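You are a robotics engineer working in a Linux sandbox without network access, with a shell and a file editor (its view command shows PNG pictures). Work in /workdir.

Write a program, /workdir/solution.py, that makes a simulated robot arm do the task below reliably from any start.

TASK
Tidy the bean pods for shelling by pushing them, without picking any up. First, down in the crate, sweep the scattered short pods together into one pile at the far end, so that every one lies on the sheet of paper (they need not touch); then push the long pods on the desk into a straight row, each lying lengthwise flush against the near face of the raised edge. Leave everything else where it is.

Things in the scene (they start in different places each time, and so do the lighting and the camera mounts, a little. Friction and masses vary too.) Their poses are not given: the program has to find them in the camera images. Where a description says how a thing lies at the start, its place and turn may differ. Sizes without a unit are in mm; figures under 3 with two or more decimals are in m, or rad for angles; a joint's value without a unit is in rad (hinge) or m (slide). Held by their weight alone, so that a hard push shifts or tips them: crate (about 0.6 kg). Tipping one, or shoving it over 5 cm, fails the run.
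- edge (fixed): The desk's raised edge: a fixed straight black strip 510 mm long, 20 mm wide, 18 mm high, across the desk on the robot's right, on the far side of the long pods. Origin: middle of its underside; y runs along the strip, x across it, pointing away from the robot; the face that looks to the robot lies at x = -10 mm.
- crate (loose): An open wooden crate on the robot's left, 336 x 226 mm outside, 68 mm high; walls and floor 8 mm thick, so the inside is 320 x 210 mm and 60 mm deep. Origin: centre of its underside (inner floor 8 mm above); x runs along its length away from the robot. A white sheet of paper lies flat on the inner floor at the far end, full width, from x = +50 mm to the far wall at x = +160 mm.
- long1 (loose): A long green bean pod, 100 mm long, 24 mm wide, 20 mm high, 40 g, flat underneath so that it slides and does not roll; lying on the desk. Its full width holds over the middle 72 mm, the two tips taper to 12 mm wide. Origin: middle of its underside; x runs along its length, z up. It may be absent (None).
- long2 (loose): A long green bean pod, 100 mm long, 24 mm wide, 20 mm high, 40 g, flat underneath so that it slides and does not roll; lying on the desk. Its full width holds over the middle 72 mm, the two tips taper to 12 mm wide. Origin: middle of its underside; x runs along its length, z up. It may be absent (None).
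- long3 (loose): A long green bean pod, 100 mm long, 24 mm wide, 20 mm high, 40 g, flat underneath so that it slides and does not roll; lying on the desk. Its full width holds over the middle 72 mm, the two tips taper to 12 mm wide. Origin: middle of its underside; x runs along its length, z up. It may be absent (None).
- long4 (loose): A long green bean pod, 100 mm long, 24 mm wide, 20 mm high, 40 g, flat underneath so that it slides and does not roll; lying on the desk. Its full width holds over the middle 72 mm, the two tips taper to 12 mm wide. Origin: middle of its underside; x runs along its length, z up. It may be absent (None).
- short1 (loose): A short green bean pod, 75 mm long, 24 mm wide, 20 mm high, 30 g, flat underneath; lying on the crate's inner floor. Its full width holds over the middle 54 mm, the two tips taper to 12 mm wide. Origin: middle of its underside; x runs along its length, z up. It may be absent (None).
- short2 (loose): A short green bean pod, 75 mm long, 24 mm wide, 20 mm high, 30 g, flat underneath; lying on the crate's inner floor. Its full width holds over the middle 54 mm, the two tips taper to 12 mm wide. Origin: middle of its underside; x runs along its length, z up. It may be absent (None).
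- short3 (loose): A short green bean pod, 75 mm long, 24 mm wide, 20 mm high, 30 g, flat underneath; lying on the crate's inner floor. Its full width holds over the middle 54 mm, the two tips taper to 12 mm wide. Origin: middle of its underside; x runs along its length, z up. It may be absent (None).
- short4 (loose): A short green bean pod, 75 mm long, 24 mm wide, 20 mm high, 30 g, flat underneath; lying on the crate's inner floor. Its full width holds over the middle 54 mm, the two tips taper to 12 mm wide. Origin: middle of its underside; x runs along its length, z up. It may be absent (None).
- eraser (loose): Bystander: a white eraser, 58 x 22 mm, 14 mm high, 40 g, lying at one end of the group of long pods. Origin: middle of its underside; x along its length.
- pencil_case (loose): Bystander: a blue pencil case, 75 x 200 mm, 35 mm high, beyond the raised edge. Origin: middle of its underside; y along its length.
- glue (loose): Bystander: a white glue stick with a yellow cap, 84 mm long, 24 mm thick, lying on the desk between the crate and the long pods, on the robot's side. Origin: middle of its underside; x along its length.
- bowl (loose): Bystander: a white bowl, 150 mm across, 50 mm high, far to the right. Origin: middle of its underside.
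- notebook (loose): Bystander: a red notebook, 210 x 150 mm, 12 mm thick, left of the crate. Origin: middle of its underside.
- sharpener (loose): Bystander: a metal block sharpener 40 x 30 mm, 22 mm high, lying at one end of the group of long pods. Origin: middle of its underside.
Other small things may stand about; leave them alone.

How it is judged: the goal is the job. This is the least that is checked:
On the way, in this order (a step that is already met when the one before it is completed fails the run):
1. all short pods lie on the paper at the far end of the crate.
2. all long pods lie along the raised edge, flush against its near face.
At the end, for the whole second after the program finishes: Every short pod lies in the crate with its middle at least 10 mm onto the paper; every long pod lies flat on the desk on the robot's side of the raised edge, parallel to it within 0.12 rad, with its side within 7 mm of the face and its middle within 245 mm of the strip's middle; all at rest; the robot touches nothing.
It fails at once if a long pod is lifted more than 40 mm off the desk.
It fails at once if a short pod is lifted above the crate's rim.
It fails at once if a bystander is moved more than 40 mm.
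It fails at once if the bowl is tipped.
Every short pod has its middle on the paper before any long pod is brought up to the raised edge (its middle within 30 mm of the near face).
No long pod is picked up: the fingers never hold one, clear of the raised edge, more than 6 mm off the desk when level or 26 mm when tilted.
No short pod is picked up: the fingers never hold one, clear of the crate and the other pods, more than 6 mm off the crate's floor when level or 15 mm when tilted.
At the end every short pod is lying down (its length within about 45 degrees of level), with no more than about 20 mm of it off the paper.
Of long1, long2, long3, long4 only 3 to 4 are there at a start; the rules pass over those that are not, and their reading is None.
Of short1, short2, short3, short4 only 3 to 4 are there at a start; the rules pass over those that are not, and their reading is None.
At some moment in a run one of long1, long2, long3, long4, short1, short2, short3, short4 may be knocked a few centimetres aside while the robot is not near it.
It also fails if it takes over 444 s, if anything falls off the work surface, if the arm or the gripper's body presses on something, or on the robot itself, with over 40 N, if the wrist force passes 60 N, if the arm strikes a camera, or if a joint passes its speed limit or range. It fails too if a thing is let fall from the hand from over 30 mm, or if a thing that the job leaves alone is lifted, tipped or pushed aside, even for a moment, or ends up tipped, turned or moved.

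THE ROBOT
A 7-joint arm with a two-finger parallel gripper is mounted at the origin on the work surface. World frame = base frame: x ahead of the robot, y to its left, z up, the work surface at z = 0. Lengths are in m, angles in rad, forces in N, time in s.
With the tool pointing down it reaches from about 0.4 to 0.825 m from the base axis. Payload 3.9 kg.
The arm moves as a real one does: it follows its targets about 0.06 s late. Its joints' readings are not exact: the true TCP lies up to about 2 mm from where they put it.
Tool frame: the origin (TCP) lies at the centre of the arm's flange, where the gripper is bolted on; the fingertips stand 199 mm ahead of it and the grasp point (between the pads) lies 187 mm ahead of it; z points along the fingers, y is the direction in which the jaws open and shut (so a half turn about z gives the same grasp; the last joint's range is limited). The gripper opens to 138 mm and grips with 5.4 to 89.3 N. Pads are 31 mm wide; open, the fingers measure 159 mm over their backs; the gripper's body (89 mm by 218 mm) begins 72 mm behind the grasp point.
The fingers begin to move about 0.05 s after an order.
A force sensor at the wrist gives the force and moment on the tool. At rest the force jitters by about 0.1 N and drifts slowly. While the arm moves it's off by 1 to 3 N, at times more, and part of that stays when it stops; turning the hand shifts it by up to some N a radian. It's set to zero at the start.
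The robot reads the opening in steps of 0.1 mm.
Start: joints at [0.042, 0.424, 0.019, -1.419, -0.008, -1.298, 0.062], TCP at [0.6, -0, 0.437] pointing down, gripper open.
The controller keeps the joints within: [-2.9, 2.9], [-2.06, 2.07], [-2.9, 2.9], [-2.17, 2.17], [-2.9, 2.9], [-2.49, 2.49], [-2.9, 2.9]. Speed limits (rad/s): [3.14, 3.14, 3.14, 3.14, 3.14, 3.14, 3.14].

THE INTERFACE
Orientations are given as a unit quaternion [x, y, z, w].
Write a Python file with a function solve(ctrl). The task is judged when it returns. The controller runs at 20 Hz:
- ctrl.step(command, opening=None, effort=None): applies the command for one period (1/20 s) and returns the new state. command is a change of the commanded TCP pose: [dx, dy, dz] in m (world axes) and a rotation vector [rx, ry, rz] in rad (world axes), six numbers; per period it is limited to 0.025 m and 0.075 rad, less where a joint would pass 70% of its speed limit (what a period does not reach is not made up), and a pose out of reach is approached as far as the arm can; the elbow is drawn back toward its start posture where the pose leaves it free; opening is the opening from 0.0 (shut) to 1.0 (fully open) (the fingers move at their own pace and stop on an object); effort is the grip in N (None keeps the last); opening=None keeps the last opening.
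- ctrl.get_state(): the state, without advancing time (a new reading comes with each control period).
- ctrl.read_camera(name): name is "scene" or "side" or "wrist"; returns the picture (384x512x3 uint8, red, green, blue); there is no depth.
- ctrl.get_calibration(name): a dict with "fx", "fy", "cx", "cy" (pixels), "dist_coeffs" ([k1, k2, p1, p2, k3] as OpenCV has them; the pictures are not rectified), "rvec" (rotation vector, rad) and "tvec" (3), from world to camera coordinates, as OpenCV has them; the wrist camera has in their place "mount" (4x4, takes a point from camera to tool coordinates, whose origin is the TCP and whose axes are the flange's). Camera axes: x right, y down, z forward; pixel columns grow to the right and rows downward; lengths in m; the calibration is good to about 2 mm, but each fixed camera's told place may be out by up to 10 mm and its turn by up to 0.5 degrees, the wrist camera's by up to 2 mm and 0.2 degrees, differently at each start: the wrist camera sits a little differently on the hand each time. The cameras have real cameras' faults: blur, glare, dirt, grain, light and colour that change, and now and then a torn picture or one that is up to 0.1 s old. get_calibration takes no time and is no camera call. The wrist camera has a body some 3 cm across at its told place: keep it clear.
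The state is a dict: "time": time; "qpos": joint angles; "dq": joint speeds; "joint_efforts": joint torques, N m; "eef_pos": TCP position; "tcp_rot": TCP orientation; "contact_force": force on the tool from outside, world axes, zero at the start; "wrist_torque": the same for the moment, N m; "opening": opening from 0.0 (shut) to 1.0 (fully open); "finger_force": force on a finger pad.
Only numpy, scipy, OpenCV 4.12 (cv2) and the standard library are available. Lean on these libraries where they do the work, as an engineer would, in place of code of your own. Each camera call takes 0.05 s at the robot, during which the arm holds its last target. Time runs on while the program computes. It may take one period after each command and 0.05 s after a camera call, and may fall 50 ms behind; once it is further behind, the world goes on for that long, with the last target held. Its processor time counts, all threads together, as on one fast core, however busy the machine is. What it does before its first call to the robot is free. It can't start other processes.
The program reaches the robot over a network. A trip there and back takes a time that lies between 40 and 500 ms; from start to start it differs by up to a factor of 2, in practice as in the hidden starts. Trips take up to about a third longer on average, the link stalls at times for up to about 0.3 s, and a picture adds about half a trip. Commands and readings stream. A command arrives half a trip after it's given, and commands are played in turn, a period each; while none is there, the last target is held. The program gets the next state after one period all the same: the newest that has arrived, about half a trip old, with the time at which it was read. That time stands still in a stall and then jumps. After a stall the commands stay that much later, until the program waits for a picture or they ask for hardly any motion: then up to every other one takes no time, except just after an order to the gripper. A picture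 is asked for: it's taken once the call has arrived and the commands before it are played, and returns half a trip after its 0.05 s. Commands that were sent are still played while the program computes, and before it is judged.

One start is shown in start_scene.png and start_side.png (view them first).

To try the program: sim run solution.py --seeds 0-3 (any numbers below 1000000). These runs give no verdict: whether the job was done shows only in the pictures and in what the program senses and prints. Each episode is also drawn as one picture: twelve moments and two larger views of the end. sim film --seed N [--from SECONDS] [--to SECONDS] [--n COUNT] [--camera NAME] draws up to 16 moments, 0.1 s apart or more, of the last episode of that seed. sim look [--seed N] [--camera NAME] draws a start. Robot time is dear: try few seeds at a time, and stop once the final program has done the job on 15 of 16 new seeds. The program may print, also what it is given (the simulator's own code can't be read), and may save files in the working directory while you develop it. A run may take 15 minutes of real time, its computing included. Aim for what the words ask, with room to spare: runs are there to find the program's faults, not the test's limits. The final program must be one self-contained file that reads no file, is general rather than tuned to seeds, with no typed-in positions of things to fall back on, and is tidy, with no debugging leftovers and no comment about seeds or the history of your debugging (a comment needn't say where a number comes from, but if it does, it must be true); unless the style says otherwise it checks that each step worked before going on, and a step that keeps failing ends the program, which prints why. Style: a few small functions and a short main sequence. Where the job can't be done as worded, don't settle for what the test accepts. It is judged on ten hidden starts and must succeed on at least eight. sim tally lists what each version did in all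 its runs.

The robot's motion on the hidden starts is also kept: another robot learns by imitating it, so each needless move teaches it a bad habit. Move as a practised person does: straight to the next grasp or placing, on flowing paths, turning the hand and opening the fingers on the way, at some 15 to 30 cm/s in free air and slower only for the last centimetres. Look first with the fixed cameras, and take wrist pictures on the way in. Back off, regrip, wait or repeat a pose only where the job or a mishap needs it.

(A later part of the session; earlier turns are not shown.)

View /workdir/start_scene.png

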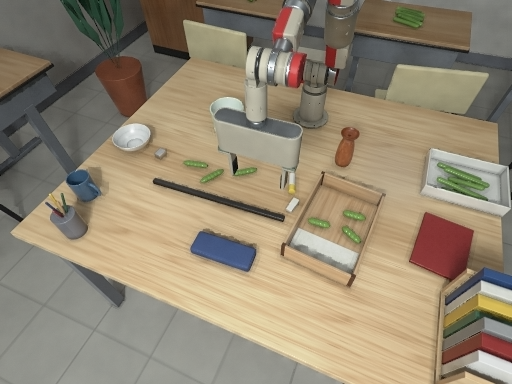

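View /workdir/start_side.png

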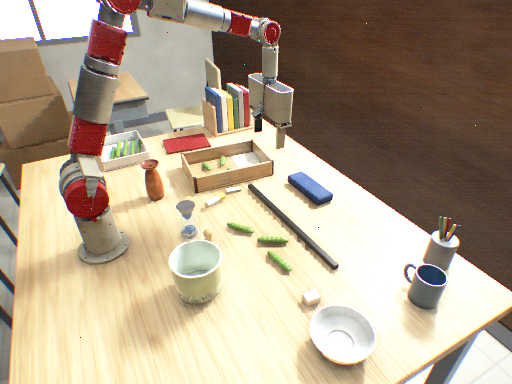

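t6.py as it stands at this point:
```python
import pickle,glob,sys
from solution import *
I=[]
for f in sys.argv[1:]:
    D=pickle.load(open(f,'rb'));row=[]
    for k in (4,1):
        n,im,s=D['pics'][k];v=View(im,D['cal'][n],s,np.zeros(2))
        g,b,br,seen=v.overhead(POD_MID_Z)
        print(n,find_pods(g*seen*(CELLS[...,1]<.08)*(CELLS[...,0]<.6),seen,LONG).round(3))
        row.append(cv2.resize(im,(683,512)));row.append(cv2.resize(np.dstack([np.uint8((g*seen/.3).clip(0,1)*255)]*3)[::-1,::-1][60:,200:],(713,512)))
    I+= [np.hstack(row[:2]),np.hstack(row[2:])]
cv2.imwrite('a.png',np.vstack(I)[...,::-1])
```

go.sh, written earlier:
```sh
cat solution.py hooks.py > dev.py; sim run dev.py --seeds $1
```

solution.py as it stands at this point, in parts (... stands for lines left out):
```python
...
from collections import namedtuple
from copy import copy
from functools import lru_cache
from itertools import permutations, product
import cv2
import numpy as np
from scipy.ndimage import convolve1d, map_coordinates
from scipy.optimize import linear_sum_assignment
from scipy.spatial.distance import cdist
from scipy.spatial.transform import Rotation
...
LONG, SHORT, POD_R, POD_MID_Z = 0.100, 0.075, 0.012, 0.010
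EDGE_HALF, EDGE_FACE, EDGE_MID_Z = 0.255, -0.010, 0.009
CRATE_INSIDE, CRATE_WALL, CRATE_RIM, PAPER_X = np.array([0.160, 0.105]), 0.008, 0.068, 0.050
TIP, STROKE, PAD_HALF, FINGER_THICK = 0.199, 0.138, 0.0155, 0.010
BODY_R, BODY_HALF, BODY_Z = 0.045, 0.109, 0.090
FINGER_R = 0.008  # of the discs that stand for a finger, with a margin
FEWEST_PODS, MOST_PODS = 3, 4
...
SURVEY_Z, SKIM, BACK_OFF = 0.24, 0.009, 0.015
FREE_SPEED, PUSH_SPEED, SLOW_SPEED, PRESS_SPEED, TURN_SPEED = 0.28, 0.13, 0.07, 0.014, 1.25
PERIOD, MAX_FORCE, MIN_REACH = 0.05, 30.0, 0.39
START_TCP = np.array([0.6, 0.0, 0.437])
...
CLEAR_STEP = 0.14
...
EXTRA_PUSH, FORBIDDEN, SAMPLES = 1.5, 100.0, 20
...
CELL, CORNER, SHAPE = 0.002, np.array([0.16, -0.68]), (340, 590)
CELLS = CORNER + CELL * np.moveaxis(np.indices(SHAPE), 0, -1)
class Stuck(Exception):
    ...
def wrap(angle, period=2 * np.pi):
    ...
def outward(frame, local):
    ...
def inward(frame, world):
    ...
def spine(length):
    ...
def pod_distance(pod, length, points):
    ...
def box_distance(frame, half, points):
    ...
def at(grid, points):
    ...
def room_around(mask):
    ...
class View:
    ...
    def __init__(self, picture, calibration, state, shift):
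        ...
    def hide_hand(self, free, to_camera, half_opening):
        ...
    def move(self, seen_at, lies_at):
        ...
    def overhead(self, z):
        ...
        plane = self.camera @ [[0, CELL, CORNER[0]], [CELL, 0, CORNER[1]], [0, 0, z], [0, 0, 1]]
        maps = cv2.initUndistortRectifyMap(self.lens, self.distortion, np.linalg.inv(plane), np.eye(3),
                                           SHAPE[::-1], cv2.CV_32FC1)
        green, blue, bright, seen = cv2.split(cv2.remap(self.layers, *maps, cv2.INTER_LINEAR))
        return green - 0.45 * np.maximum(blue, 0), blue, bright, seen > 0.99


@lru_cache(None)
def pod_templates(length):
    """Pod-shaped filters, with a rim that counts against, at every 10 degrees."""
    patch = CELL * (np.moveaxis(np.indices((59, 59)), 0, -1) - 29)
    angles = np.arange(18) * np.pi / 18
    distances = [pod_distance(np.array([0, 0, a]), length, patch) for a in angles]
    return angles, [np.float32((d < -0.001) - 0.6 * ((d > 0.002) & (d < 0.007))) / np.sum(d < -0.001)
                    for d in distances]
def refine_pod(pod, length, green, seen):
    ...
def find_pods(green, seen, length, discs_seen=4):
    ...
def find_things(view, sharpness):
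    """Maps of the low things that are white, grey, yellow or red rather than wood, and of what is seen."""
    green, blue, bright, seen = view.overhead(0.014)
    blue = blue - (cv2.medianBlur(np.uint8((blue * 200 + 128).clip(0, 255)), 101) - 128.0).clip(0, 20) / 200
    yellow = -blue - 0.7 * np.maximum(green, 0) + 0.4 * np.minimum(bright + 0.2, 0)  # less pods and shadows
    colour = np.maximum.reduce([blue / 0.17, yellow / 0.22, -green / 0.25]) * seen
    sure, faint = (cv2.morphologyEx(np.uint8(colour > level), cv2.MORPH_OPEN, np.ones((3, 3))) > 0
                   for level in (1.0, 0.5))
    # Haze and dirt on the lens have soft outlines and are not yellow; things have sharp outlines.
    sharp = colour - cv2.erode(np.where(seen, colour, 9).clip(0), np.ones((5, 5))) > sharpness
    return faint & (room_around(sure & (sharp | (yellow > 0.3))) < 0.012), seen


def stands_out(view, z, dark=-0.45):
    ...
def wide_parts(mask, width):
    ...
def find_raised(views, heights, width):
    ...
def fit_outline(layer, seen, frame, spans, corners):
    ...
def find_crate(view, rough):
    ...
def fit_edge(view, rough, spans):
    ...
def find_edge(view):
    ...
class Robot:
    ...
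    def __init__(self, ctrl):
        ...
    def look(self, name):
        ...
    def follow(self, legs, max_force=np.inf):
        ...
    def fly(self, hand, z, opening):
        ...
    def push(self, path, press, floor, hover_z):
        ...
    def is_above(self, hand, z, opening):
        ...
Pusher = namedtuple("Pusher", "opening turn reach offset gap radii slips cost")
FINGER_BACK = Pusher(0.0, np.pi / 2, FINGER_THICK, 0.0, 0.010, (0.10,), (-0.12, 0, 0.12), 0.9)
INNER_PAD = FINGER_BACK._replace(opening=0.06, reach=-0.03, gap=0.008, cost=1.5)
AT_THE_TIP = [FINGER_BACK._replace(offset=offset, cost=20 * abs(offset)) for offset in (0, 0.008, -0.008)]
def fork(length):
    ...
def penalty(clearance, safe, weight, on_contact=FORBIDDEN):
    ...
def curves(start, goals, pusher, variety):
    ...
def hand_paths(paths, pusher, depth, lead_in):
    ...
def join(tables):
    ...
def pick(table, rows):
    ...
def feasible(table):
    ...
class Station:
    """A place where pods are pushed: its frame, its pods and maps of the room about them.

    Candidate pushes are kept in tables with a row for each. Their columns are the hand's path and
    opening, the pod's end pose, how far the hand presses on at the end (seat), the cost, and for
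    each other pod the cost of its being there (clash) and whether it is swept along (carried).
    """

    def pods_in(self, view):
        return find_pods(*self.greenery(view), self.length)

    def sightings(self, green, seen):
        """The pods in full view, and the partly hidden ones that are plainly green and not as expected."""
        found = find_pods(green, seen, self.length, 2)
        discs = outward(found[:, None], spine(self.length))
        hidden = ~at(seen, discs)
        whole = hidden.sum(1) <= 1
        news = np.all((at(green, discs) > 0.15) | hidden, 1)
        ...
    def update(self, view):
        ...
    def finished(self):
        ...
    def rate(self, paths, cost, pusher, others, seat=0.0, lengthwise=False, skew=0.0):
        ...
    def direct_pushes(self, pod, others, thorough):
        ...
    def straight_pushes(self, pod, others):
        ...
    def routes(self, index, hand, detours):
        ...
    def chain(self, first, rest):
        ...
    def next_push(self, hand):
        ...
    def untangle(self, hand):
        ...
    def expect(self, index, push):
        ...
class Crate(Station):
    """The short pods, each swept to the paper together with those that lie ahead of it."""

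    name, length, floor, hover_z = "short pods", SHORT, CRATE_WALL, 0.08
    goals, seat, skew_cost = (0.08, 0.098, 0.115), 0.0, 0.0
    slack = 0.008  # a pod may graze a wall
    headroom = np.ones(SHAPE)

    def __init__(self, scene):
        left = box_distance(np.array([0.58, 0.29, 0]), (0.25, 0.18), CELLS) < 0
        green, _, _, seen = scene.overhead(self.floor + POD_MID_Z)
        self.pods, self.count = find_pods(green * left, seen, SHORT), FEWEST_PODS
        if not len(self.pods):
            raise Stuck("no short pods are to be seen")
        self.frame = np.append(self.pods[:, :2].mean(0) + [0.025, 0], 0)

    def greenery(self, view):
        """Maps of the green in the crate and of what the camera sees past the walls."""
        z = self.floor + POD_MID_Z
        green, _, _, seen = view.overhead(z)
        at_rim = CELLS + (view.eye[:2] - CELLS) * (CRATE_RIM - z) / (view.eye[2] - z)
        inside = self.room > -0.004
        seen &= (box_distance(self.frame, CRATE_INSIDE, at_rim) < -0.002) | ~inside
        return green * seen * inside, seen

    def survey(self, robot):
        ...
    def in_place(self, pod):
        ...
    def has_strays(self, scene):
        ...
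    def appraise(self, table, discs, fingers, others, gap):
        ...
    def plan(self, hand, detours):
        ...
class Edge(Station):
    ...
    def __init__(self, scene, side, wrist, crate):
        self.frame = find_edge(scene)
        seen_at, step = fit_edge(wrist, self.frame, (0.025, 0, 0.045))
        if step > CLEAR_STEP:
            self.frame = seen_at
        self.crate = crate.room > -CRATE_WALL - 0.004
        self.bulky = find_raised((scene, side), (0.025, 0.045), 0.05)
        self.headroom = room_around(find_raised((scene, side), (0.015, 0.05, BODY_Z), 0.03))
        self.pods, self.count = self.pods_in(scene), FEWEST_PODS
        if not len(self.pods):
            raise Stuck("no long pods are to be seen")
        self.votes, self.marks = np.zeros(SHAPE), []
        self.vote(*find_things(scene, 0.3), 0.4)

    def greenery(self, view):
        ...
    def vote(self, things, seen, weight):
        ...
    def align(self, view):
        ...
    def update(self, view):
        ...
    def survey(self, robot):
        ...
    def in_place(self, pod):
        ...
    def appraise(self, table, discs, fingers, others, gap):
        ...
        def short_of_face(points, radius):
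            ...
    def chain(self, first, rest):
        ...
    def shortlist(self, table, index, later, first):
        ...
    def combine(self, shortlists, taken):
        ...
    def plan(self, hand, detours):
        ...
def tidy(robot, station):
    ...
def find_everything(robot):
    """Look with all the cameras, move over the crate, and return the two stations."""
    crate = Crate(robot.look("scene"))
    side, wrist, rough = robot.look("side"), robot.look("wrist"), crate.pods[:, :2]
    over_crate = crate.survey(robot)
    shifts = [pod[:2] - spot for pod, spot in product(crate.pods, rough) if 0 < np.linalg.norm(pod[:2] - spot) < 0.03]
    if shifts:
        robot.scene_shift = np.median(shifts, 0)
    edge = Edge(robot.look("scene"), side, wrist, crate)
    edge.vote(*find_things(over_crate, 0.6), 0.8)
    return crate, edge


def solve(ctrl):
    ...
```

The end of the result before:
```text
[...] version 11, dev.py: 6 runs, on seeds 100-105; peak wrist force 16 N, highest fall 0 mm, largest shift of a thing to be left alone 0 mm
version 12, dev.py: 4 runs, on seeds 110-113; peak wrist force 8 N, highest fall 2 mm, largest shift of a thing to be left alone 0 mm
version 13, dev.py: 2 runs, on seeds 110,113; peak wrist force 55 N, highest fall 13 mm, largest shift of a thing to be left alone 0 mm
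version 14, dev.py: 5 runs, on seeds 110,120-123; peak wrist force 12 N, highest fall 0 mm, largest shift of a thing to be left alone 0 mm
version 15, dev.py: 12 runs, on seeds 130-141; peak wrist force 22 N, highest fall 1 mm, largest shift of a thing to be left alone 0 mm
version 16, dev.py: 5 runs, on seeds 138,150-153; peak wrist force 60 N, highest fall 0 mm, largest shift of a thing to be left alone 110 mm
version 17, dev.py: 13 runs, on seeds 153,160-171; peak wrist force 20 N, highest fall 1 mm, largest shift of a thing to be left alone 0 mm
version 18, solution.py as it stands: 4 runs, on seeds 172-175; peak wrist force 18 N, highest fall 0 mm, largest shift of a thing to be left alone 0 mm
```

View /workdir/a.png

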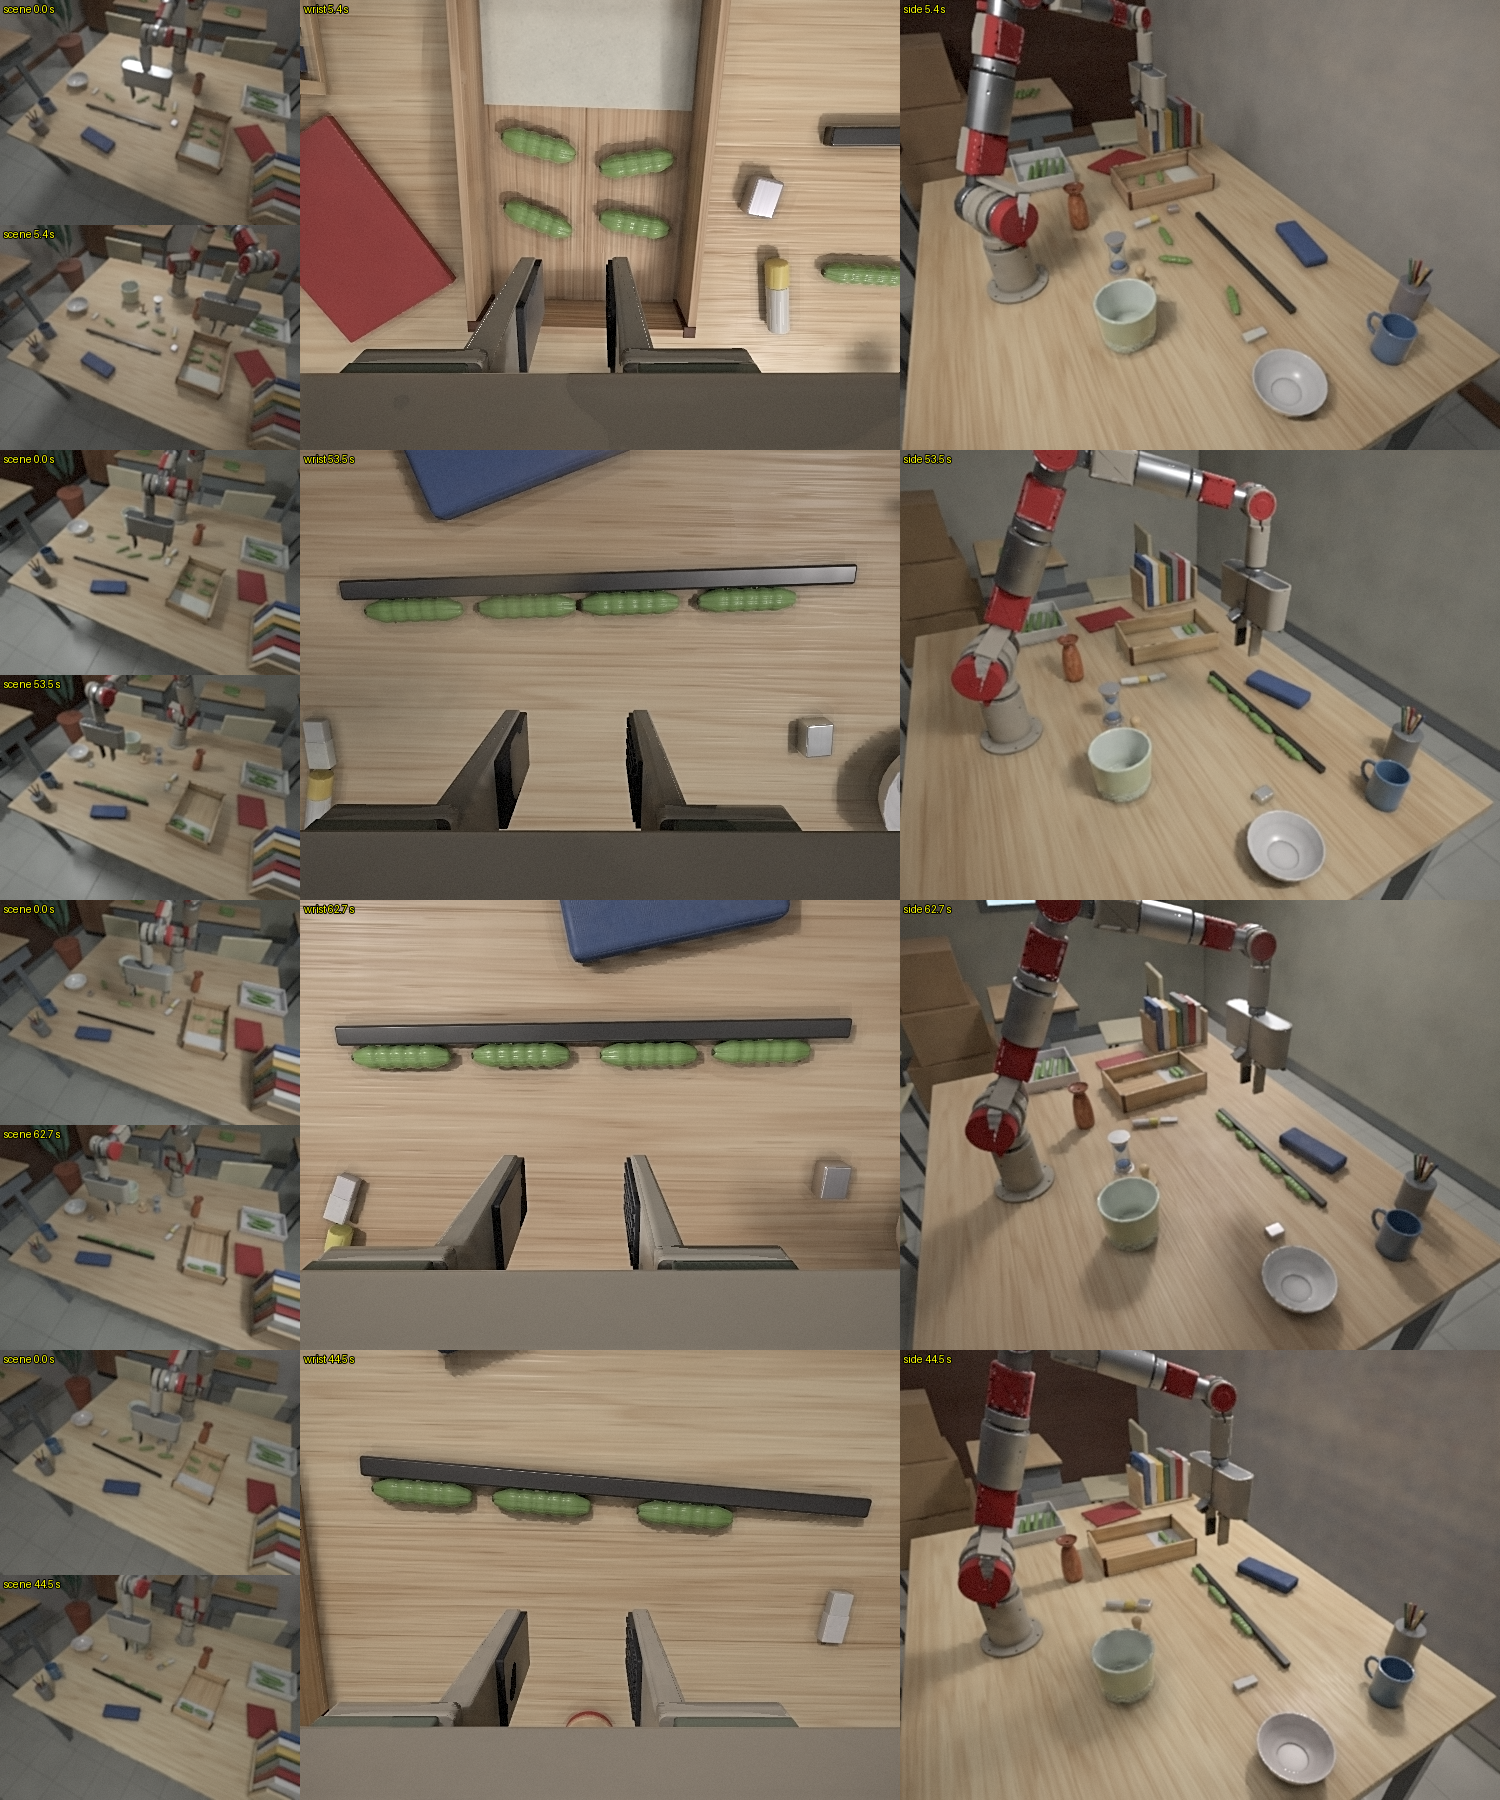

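```bash
cd /workdir && cp solution.py v6.py && sh go.sh 172-172 | tee /tmp/o.txt; f=$(grep -o 'd/r.*pkl' /tmp/o.txt); python3 t6.py $f | head; python3 - $f <<'E'
import pickle,sys
from solution import *
D=pickle.load(open(sys.argv[1],'rb'))
V=[View(im,D['cal'][n],s,np.zeros(2)) for n,im,s in D['pics']]
f=find_edge(V[4]);print(f,find_edge(V[0]),find_edge(V[1]),fit_edge(V[2],f,(.025,0,.045)))
E
```

View /workdir/a.png

```text
seed 172: ran (5.43 s, 0.38 s of it while the program computed)
  peaks (forces smoothed over 0.04 s; joint_speed as a share of its limit): {'wrist_N': 2.74, 'joint_speed': 0.16}
  printed:
      3.5 look z0.24 short moved [4 2 1 1] n4 frame (562.8 319.9 -0.03)[[-65, -50], [-63, 51], [-3, -50], [12, 49]] 
    Stopped: no long pods are to be seen.
    d/r222741.pkl
seed 172 drawn, picture: /workdir/pics/film_77_172.png
1 run
scene []
side [[ 0.428 -0.098 -0.674]
 [ 0.492 -0.316  1.205]
 [ 0.451  0.026  1.491]
 [ 0.194 -0.288 -1.028]
 [ 0.206 -0.217  0.008]]
[ 0.59550328 -0.17917166  0.03508889] [ 0.59582397 -0.17951758  0.03508889] [ 0.60359317 -0.17000461  0.01296074] (array([ 0.59239836, -0.1792982 ,  0.00727294]), np.float32(0.25152794))
```

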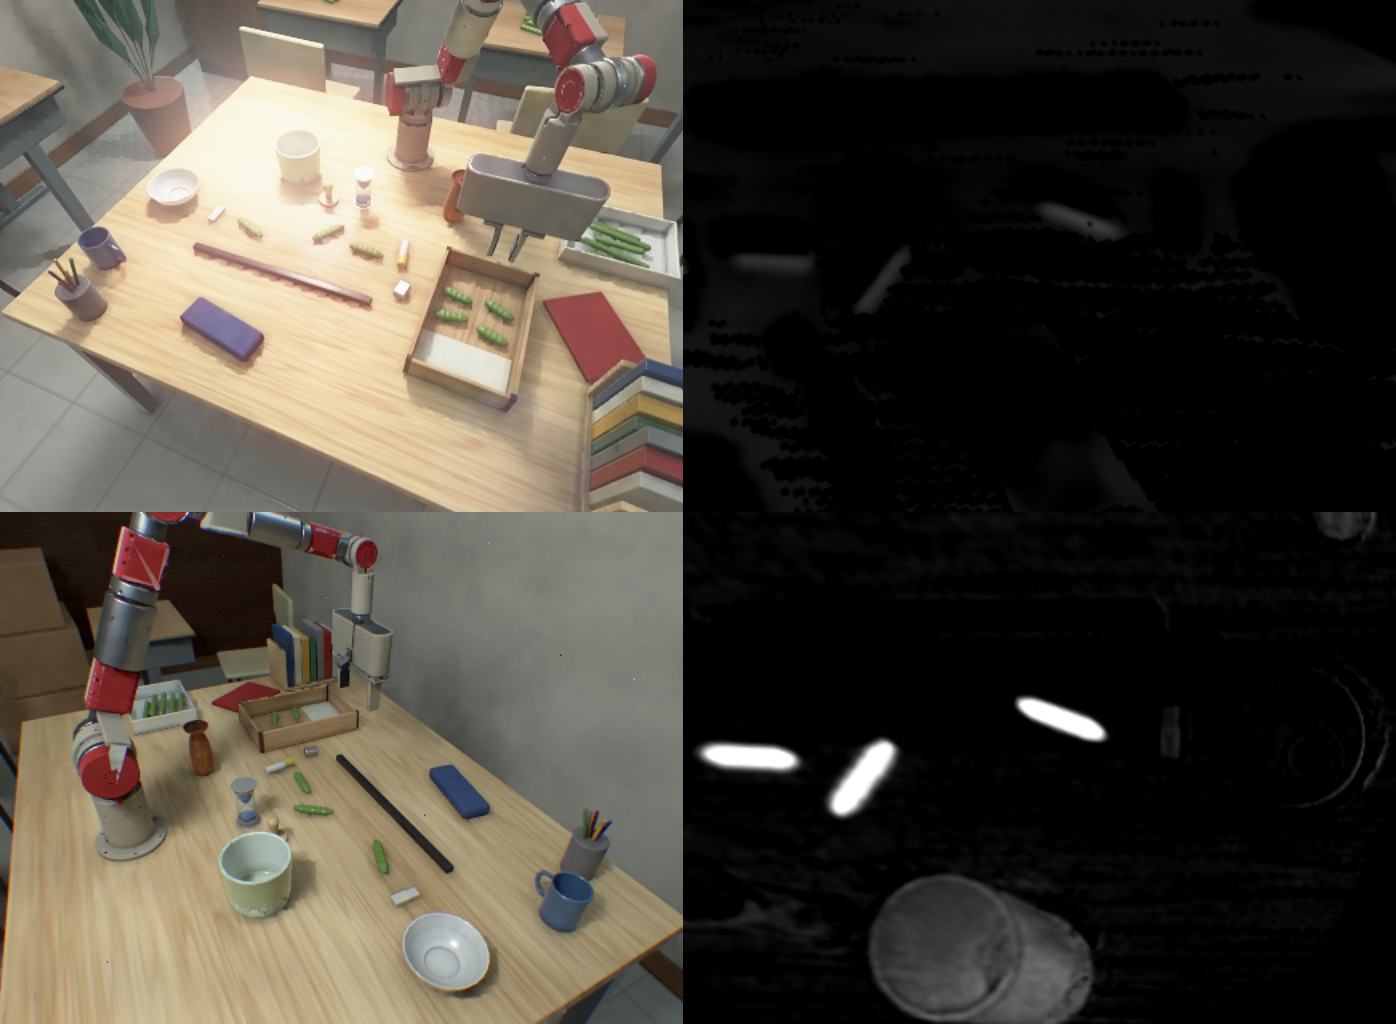

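```bash
cd /workdir && python3 - <<'E'
s=open('solution.py').read()
def rep(a,b):
    global s
    assert s.count(a)==1,a
    s=s.replace(a,b)
rep('''@lru_cache(None)
def pod_templates''','''def without_cast(layer, most):
    """A colour map less the broad tint, up to a limit, that light or haze lays over it."""
    return layer - ((cv2.medianBlur(np.uint8((layer * 200 + 128).clip(0, 255)), 101) - 128.0) / 200).clip(0, most)


@lru_cache(None)
def pod_templates''')
rep("    blue = blue - (cv2.medianBlur(np.uint8((blue * 200 + 128).clip(0, 255)), 101) - 128.0).clip(0, 20) / 200\n","    blue = without_cast(blue, 0.1)\n")
rep('''        return find_pods(*self.greenery(view), self.length)
''','''        """The pods that a fixed camera shows."""
        green, seen = self.greenery(view)
        return find_pods(without_cast(green, 0.3), seen, self.length)

    def first_sight(self, *views):
        """Take the pods from the first of the fixed cameras that shows the most believable number."""
        self.count = FEWEST_PODS
        self.pods = min(map(self.pods_in, views), key=lambda p: max(FEWEST_PODS - len(p), len(p) - MOST_PODS, 0))
        if not len(self.pods):
            raise Stuck(f"no {self.name} are to be seen")
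''')
a=s.index("    def __init__(self, scene):");b=s.index("        self.frame = np.append(self.pods[:, :2].mean(0)")
s=s[:a]+'''    def __init__(self, scene, side):
        self.room = None
        self.first_sight(scene, side)
'''+s[b:]
rep('''        green, _, _, seen = view.overhead(z)
        at_rim''','''        green, _, _, seen = view.overhead(z)
        if self.room is None:  # the crate has yet to be found, somewhere on the robot's left
            return green * (box_distance(np.array([0.58, 0.29, 0]), (0.25, 0.18), CELLS) < 0), seen
        at_rim''')
rep('''        self.pods, self.count = self.pods_in(scene), FEWEST_PODS
        if not len(self.pods):
            raise Stuck("no long pods are to be seen")
''','''        self.first_sight(scene, side)
''')
rep('''    crate = Crate(robot.look("scene"))
    side, wrist, rough = robot.look("side"), robot.look("wrist"), crate.pods[:, :2]
''','''    scene, side, wrist = robot.look("scene"), robot.look("side"), robot.look("wrist")
    crate = Crate(scene, side)
    rough = crate.pods_in(scene)[:, :2]
''')
open('solution.py','w').write(s)
E
cat > t15.py <<'E'
import pickle,glob,v6,solution as S,numpy as np
from scipy.spatial.distance import cdist
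for f in sorted(glob.glob('d/r*.pkl')):
    D=pickle.load(open(f,'rb'))
    if [p[0] for p in D["pics"][:5]]!=["scene","side","wrist","wrist","scene"]:continue
    o=[]
    for M in (v6,S):
        V={k:M.View(im,D['cal'][n],s,np.zeros(2)) for k,(n,im,s) in enumerate(D['pics']) if k<5 or n=='scene'}
        c=M.Crate(V[0]) if M is v6 else M.Crate(V[0],V[1]);n0=len(c.pods);f0=c.frame;ns=len(c.pods_in(V[1])) if M is S else ''
        class R:
            def fly(s,*a):return V[3]
        c.survey(R())
        try:e=M.Edge(V[4],V[1],V[2],c);n=(len(e.pods),len(e.pods_in(V[4])),len(e.pods_in(V[1])));P=e.pods
        except M.Stuck:n=0;P=np.zeros((1,3))
        o.append((n0,ns,np.abs(f0-c.frame)[:2].max().round(3),n,[int(c.has_strays(V[k])) for k in V if k>3],P))
    T=[ev[3] for ev in D['ev'] if ev[0]=='upd' and ev[2][0]=='l']
    print(f[3:9],*o[0][:5],'|',*o[1][:5],'true',len(c.pods),len(T[-1]) if T else '?','far',cdist(o[1][5][:,:2],T[0][:,:2]).min(1).max().round(3) if T else '')
E
python3 t15.py
```

```text
163684 4  0.022 (3, 3, 3) [1, 0, 0] | 4 2 0.022 (3, 3, 3) [1, 0, 0] true 4 3 far 0.017
168943 4  0.005 (4, 4, 4) [1, 0, 0] | 4 2 0.005 (4, 4, 4) [1, 0, 0] true 4 4 far 0.014
172624 3  0.027 (4, 4, 5) [1, 0, 0] | 3 2 0.027 (4, 4, 5) [1, 0, 0] true 3 4 far 0.009
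174192 3  0.025 (3, 3, 3) [1, 0, 0] | 3 2 0.025 (3, 3, 3) [1, 0, 0] true 3 3 far 0.008
175449 3  0.017 (4, 4, 4) [1, 0, 0] | 3 1 0.017 (4, 4, 4) [1, 0, 0] true 3 4 far 0.071
179376 3  0.015 (3, 3, 5) [1, 0, 0] | 3 2 0.015 (3, 3, 5) [1, 0, 0] true 3 3 far 0.006
189526 4  0.011 (4, 4, 4) [1, 0, 0] | 4 2 0.011 (4, 4, 4) [1, 0, 0] true 4 4 far 0.012
189823 4  0.011 (4, 4, 4) [1, 0, 0] | 4 2 0.011 (4, 4, 4) [1, 0, 0] true 4 4 far 0.008
199588 3  0.015 (4, 4, 4) [1, 0, 0] | 3 1 0.015 (4, 4, 4) [1, 0, 0] true 3 4 far 0.019
200423 4  0.003 (4, 4, 4) [1, 0, 0] | 4 2 0.003 (4, 4, 4) [1, 0, 0] true 4 4 far 0.009
201404 3  0.017 (4, 4, 5) [1, 0, 0] | 3 1 0.017 (4, 4, 5) [1, 0, 0] true 3 4 far 0.006
205621 3  0.025 (2, 2, 3) [1, 0, 0] | 3 1 0.025 (3, 0, 3) [1, 0, 0] true 3 3 far 0.011
206922 3  0.017 (4, 4, 4) [1, 0, 0] | 3 2 0.017 (4, 4, 4) [1, 0, 0] true 3 4 far 0.017
207023 3  0.017 (4, 4, 5) [1, 0, 0] | 3 1 0.017 (4, 4, 5) [1, 0, 0] true 3 4 far 0.012
208744 3  0.029 (3, 3, 3) [1, 0, 0] | 3 1 0.029 (3, 3, 3) [1, 0, 0] true 3 3 far 0.008
210767 4  0.005 (4, 4, 4) [1, 0, 0] | 4 2 0.005 (4, 4, 4) [1, 0, 0] true 4 4 far 0.005
212780 3  0.031 (3, 3, 5) [1, 0, 0] | 3 1 0.031 (3, 3, 5) [1, 0, 0] true 3 3 far 0.011
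212831 3  0.029 (3, 3, 4) [1, 0, 0] | 3 2 0.029 (3, 3, 4) [1, 0, 0] true 3 3 far 0.005
213637 4  0.019 (4, 4, 4) [1, 0, 0, 0] | 4 2 0.019 (4, 4, 4) [1, 0, 0, 0] true 4 4 far 0.013
214976 4  0.003 (3, 3, 3) [1, 0, 0] | 4 2 0.003 (3, 3, 3) [1, 0, 0] true 4 3 far 0.009
215708 3  0.021 (3, 3, 3) [1, 0, 0] | 3 1 0.021 (3, 3, 3) [1, 0, 0] true 3 3 far 0.012
217623 4  0.009 (4, 4, 5) [1, 0, 0] | 4 2 0.009 (4, 4, 5) [1, 0, 0] true 4 4 far 0.011
221739 3  0.03 (3, 3, 3) [1, 0, 0] | 3 1 0.03 (3, 3, 3) [1, 0, 0] true 3 3 far 0.005
222741 4  0.006 0 [1] | 4 2 0.006 (3, 0, 3) [1] true 4 ? far 
223121 3  0.023 (4, 4, 4) [1, 0, 0] | 3 1 0.023 (4, 4, 4) [1, 0, 0] true 3 4 far 0.013
224973 3  0.019 (4, 4, 6) [1, 0, 0] | 3 1 0.019 (4, 4, 5) [1, 0, 0] true 3 4 far 0.008
225256 4  0.01 (3, 3, 3) [1, 0, 0] | 4 2 0.01 (3, 3, 3) [1, 0, 0] true 4 3 far 0.017
225916 3  0.015 (3, 3, 3) [1, 0, 0] | 3 1 0.015 (3, 3, 3) [1, 0, 0] true 3 3 far 0.018
226946 4  0.008 (4, 4, 6) [1, 0, 0, 0] | 4 2 0.008 (4, 4, 6) [1, 0, 0, 0] true 4 4 far 0.01
228266 3  0.02 (3, 3, 3) [1, 0, 0] | 3 2 0.02 (3, 3, 3) [1, 0, 0] true 3 3 far 0.003
229405 3  0.017 (4, 4, 5) [1, 0, 0] | 3 2 0.017 (4, 4, 5) [1, 0, 0] true 3 4 far 0.009
229467 4  0.007 (4, 4, 4) [1, 0, 0] | 4 2 0.007 (4, 4, 4) [1, 0, 0] true 4 4 far 0.013
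231689 3  0.038 (4, 4, 6) [1, 0, 0, 0] | 3 2 0.038 (4, 4, 6) [1, 0, 0, 0] true 3 4 far 0.019
233521 3  0.018 (19, 19, 4) [1, 0, 0] | 3 1 0.018 (3, 3, 4) [1, 0, 0] true 3 3 far 0.253
233962 3  0.022 (3, 3, 3) [1, 0, 0] | 3 2 0.022 (3, 3, 3) [1, 0, 0] true 3 3 far 0.027
234285 3  0.03 (3, 3, 4) [1, 0, 0] | 3 2 0.03 (3, 3, 4) [1, 0, 0] true 3 3 far 0.02
234312 4  0.005 (3, 3, 3) [1, 0, 0] | 4 2 0.005 (3, 3, 3) [1, 0, 0] true 4 3 far 0.008
234550 3  0.017 (4, 4, 4) [1, 0, 0] | 3 1 0.017 (4, 4, 4) [1, 0, 0] true 3 4 far 0.024
236298 3  0.013 (3, 3, 4) [1, 0, 0] | 3 1 0.013 (3, 3, 4) [1, 0, 0] true 3 3 far 0.016
236847 3  0.014 (4, 4, 4) [1, 0, 0, 0] | 3 1 0.014 (4, 4, 4) [1, 0, 0, 0] true 3 4 far 0.01
237809 4  0.012 (3, 3, 4) [1, 0, 0] | 4 2 0.012 (3, 3, 4) [1, 0, 0] true 4 3 far 0.017
240908 4  0.006 (4, 4, 4) [1, 0, 0] | 4 2 0.006 (4, 4, 4) [1, 0, 0] true 4 4 far 0.016
243902 4  0.013 (3, 3, 3) [1, 0, 0] | 4 2 0.013 (3, 3, 3) [1, 0, 0] true 4 3 far 0.008
244348 3  0.025 (3, 3, 3) [1, 0, 0] | 3 2 0.025 (3, 2, 3) [1, 0, 0] true 3 3 far 0.011
246368 4  0.019 (4, 4, 6) [1, 0, 0] | 4 2 0.019 (4, 4, 6) [1, 0, 0] true 4 4 far 0.017
249243 4  0.003 (4, 4, 4) [1, 0, 0] | 4 2 0.003 (4, 4, 4) [1, 0, 0] true 4 4 far 0.078
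275465 3  0.019 (3, 3, 5) [1, 0, 0] | 3 1 0.019 (3, 3, 5) [1, 0, 0] true 3 3 far 0.01
```

```bash
cd /workdir && python3 - <<'E'
s=open('solution.py').read()
def rep(a,b):
    global s
    assert s.count(a)==1,a
    s=s.replace(a,b)
rep('''    def pods_in(self, view):
        """The pods that a fixed camera shows."""
        green, seen = self.greenery(view)
        return find_pods(without_cast(green, 0.3), seen, self.length)
''','''    def pods_in(self, view, share=0.0):
        """The pods that a fixed camera shows with at least a share of the greenest one's green."""
        green, seen = self.greenery(view)
        green = without_cast(green, 0.3)
        pods = find_pods(green, seen, self.length)
        strength = at(green, outward(pods[:, None], spine(self.length))).mean(1)
        return pods[strength >= share * strength.max(initial=0)]
''')
rep('''        self.pods = min(map(self.pods_in, views), key=lambda p: max(FEWEST_PODS - len(p), len(p) - MOST_PODS, 0))
''','''        self.pods = min((self.pods_in(view, 0.4) for view in views),
                        key=lambda pods: max(FEWEST_PODS - len(pods), len(pods) - MOST_PODS, 0))
''')
open('solution.py','w').write(s)
E
sed -i 's/len(e.pods_in(V\[4\])),len(e.pods_in(V\[1\]))/*[len(e.pods_in(V[k],*[0.4]*(M is S))) for k in (4,1)]/' t15.py; python3 t15.py | cut -d'|' -f2 | awk '{printf "%s%s", $0, (NR%2?"   ||":"\n")}'
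```

```text
 4 2 0.022 (3, 3, 3) [1, 0, 0] true 4 3 far 0.017   || 4 2 0.005 (4, 4, 4) [1, 0, 0] true 4 4 far 0.014
 3 2 0.027 (4, 4, 4) [1, 0, 0] true 3 4 far 0.009   || 3 2 0.025 (3, 3, 3) [1, 0, 0] true 3 3 far 0.008
 3 1 0.017 (4, 4, 4) [1, 0, 0] true 3 4 far 0.071   || 3 2 0.015 (3, 3, 3) [1, 0, 0] true 3 3 far 0.006
 4 2 0.011 (4, 4, 4) [1, 0, 0] true 4 4 far 0.012   || 4 2 0.011 (4, 4, 4) [1, 0, 0] true 4 4 far 0.008
 3 1 0.015 (4, 4, 4) [1, 0, 0] true 3 4 far 0.019   || 4 2 0.003 (4, 4, 4) [1, 0, 0] true 4 4 far 0.009
 3 1 0.017 (4, 4, 4) [1, 0, 0] true 3 4 far 0.006   || 3 1 0.025 (3, 0, 3) [1, 0, 0] true 3 3 far 0.011
 3 2 0.017 (4, 4, 4) [1, 0, 0] true 3 4 far 0.017   || 3 1 0.017 (4, 4, 5) [1, 0, 0] true 3 4 far 0.012
 3 1 0.029 (3, 3, 3) [1, 0, 0] true 3 3 far 0.008   || 4 2 0.005 (4, 4, 4) [1, 0, 0] true 4 4 far 0.005
 3 1 0.031 (3, 3, 3) [1, 0, 0] true 3 3 far 0.011   || 3 2 0.029 (3, 3, 3) [1, 0, 0] true 3 3 far 0.005
 4 2 0.019 (4, 4, 4) [1, 0, 0, 0] true 4 4 far 0.013   || 4 2 0.003 (3, 3, 3) [1, 0, 0] true 4 3 far 0.009
 3 1 0.021 (3, 3, 3) [1, 0, 0] true 3 3 far 0.012   || 4 2 0.009 (4, 4, 5) [1, 0, 0] true 4 4 far 0.011
 3 1 0.03 (3, 3, 3) [1, 0, 0] true 3 3 far 0.005   || 4 2 0.006 (3, 0, 3) [1] true 4 ? far 
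 3 1 0.023 (4, 4, 4) [1, 0, 0] true 3 4 far 0.013   || 3 1 0.019 (4, 4, 4) [1, 0, 0] true 3 4 far 0.008
 4 2 0.01 (3, 3, 3) [1, 0, 0] true 4 3 far 0.017   || 3 1 0.015 (3, 3, 3) [1, 0, 0] true 3 3 far 0.018
 4 2 0.008 (4, 4, 4) [1, 0, 0, 0] true 4 4 far 0.01   || 3 2 0.02 (3, 3, 3) [1, 0, 0] true 3 3 far 0.003
 3 2 0.017 (4, 4, 4) [1, 0, 0] true 3 4 far 0.009   || 4 2 0.007 (4, 4, 4) [1, 0, 0] true 4 4 far 0.013
 3 2 0.038 (4, 4, 5) [1, 0, 0, 0] true 3 4 far 0.019   || 3 1 0.018 (3, 3, 3) [1, 0, 0] true 3 3 far 0.253
 3 2 0.022 (3, 3, 3) [1, 0, 0] true 3 3 far 0.027   || 3 2 0.03 (3, 3, 3) [1, 0, 0] true 3 3 far 0.02
 4 2 0.005 (3, 3, 3) [1, 0, 0] true 4 3 far 0.008   || 3 1 0.017 (4, 4, 4) [1, 0, 0] true 3 4 far 0.024
 3 1 0.013 (3, 3, 3) [1, 0, 0] true 3 3 far 0.016   || 3 1 0.014 (4, 4, 4) [1, 0, 0, 0] true 3 4 far 0.01
 4 2 0.012 (3, 3, 3) [1, 0, 0] true 4 3 far 0.017   || 4 2 0.006 (4, 4, 4) [1, 0, 0] true 4 4 far 0.016
 4 2 0.013 (3, 3, 3) [1, 0, 0] true 4 3 far 0.008   || 3 2 0.025 (3, 2, 3) [1, 0, 0] true 3 3 far 0.011
 4 2 0.019 (4, 4, 6) [1, 0, 0] true 4 4 far 0.017   || 4 2 0.003 (4, 4, 4) [1, 0, 0] true 4 4 far 0.078
 3 1 0.019 (3, 3, 3) [1, 0, 0] true 3 3 far 0.01   ||
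```

```bash
cd /workdir && cat > ends.py <<'E'
import cv2,glob,sys,os,numpy as np
I=[cv2.imread(max(glob.glob(f'pics/film_*_{s}.png'),key=os.path.getmtime)) for s in sys.argv[1:]]
T=[np.hstack([cv2.resize(i[525:665,970:1170],(430,300),interpolation=cv2.INTER_CUBIC),i[675:975,:600]]) for i in I]
T+=[0*T[0]]*(len(T)%2);cv2.imwrite('a.png',np.vstack([np.hstack(T[k:k+2]) for k in range(0,len(T),2)]))
E
for s in 172-172 169-169 200-203; do sim run solution.py --seeds $s | grep -v 'drawn\|printed\|run$'; done; python3 ends.py 172 169 200 201 202 203
```

View /workdir/a.png

```text
seed 172: ran (43.14 s, 2.13 s of it while the program computed)
  peaks (forces smoothed over 0.04 s; joint_speed as a share of its limit): {'wrist_N': 12.23, 'joint_speed': 0.36}
    Done: 4 short pods on the paper, 3 long pods along the edge.
seed 169: ran (55.01 s, 5.77 s of it while the program computed)
  peaks (forces smoothed over 0.04 s; joint_speed as a share of its limit): {'wrist_N': 6.89, 'joint_speed': 0.42}
    Done: 3 short pods on the paper, 3 long pods along the edge.
seed 200: ran (49.86 s, 3.48 s of it while the program computed)
  peaks (forces smoothed over 0.04 s; joint_speed as a share of its limit): {'wrist_N': 8.92, 'joint_speed': 0.38}
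    Done: 4 short pods on the paper, 4 long pods along the edge.
seed 201: ran (58.73 s, 3.55 s of it while the program computed)
  peaks (forces smoothed over 0.04 s; joint_speed as a share of its limit): {'wrist_N': 3.4, 'joint_speed': 0.36}
    Done: 3 short pods on the paper, 4 long pods along the edge.
seed 202: ran (58.31 s, 3.49 s of it while the program computed)
  peaks (forces smoothed over 0.04 s; joint_speed as a share of its limit): {'wrist_N': 8.42, 'joint_speed': 0.38}
    Done: 3 short pods on the paper, 4 long pods along the edge.
seed 203: stopped at 7.96 s: the force at the wrist passed 60 N (7.96 s, 0.66 s of it while the program computed)
  peaks (forces smoothed over 0.04 s; joint_speed as a share of its limit): {'wrist_N': 61.57, 'joint_speed': 0.3}
```

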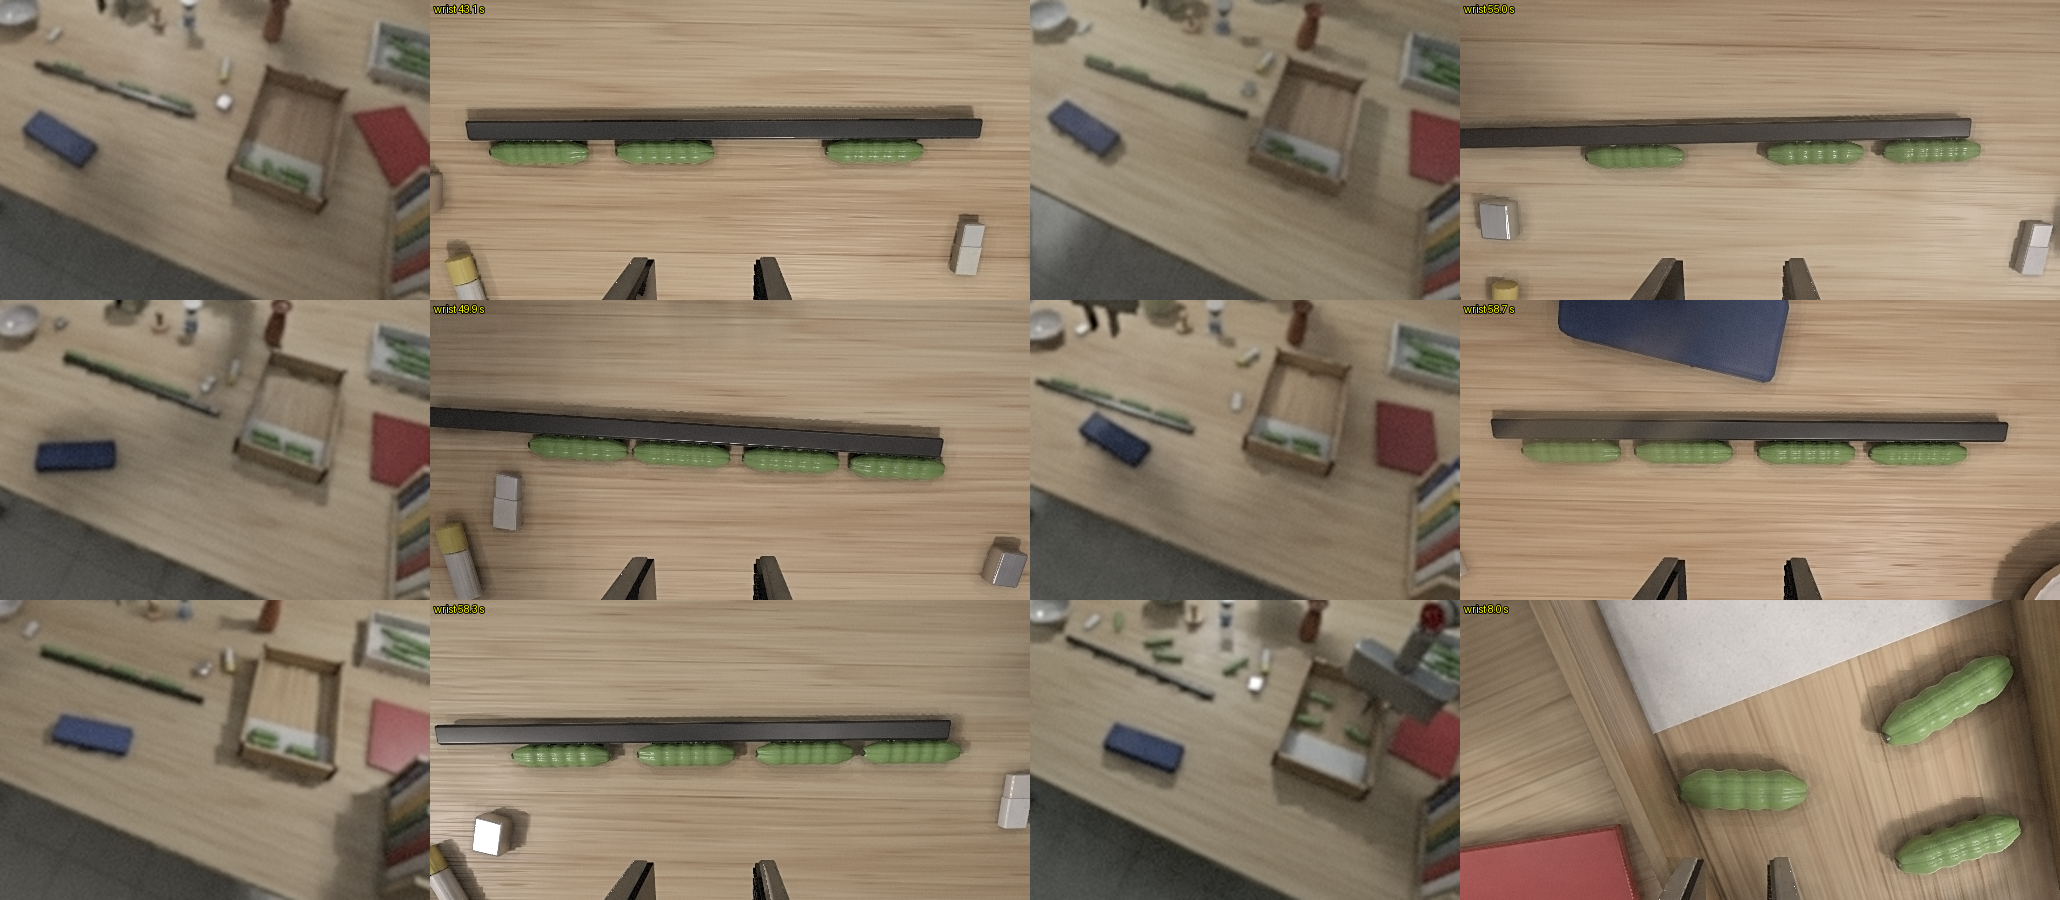

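```bash
cd /workdir && sh go.sh 203-203 | tee /tmp/o.txt; f=$(grep -o 'd/r.*pkl' /tmp/o.txt); python3 show.py $f a.png; python3 - $f <<'E'
import pickle,sys
from solution import *
D=pickle.load(open(sys.argv[1],'rb'))
V=[View(im,D['cal'][n],s,np.zeros(2)) for n,im,s in D['pics']]
c=Crate(V[0],V[1]);print(c.pods,c.frame,find_crate(V[3],c.frame))
for c_,s in D['log'][-8:]:print(round(s['time'],2),s['eef_pos'].round(3),s['contact_force'].round(0))
ev=D['ev'][-1];print(inward(ev[4],ev[6]['hand'][:3]),ev[6]['cost'])
E
```

View /workdir/a.png

```text
seed 203: stopped at 8.12 s: the force at the wrist passed 60 N (8.12 s, 0.82 s of it while the program computed)
  peaks (forces smoothed over 0.04 s; joint_speed as a share of its limit): {'wrist_N': 61.42, 'joint_speed': 0.3}
  printed:
      4.3 look z0.24 short moved [19] n3 frame (518.3 349.7 -0.14)[[23, -69], [-61, -65], [2, 52]] 
      7.2 look z0.08 short moved [0 1 0] n3 frame (518.3 349.7 -0.14) 
    d/r253737.pkl
seed 203 drawn, picture: /workdir/pics/film_84_203.png
1 run
[[0.53850992 0.41629544 1.18753351]] [0.56350992 0.41629544 0.        ] [ 0.51833084  0.34965651 -0.1397873 ]
7.61 [0.491 0.415 0.279] [ 0. -0. -0.]
7.66 [0.491 0.416 0.279] [ 0.  0. -0.]
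7.71 [0.491 0.416 0.279] [-0.  0. -0.]
7.76 [0.491 0.416 0.279] [ 0. -0.  0.]
7.81 [0.491 0.416 0.277] [ 0. -0.  0.]
7.86 [0.491 0.416 0.275] [-0.  0.  0.]
7.91 [0.491 0.416 0.272] [0. 0. 0.]
7.96 [0.491 0.416 0.267] [ 0. -0.  3.]
[[-0.03602391  0.06113842 -0.25047807]
 [-0.02439838  0.05816402 -0.25047807]
 [-0.0173897   0.05904884 -0.35751894]] 0.35111985970004533
```

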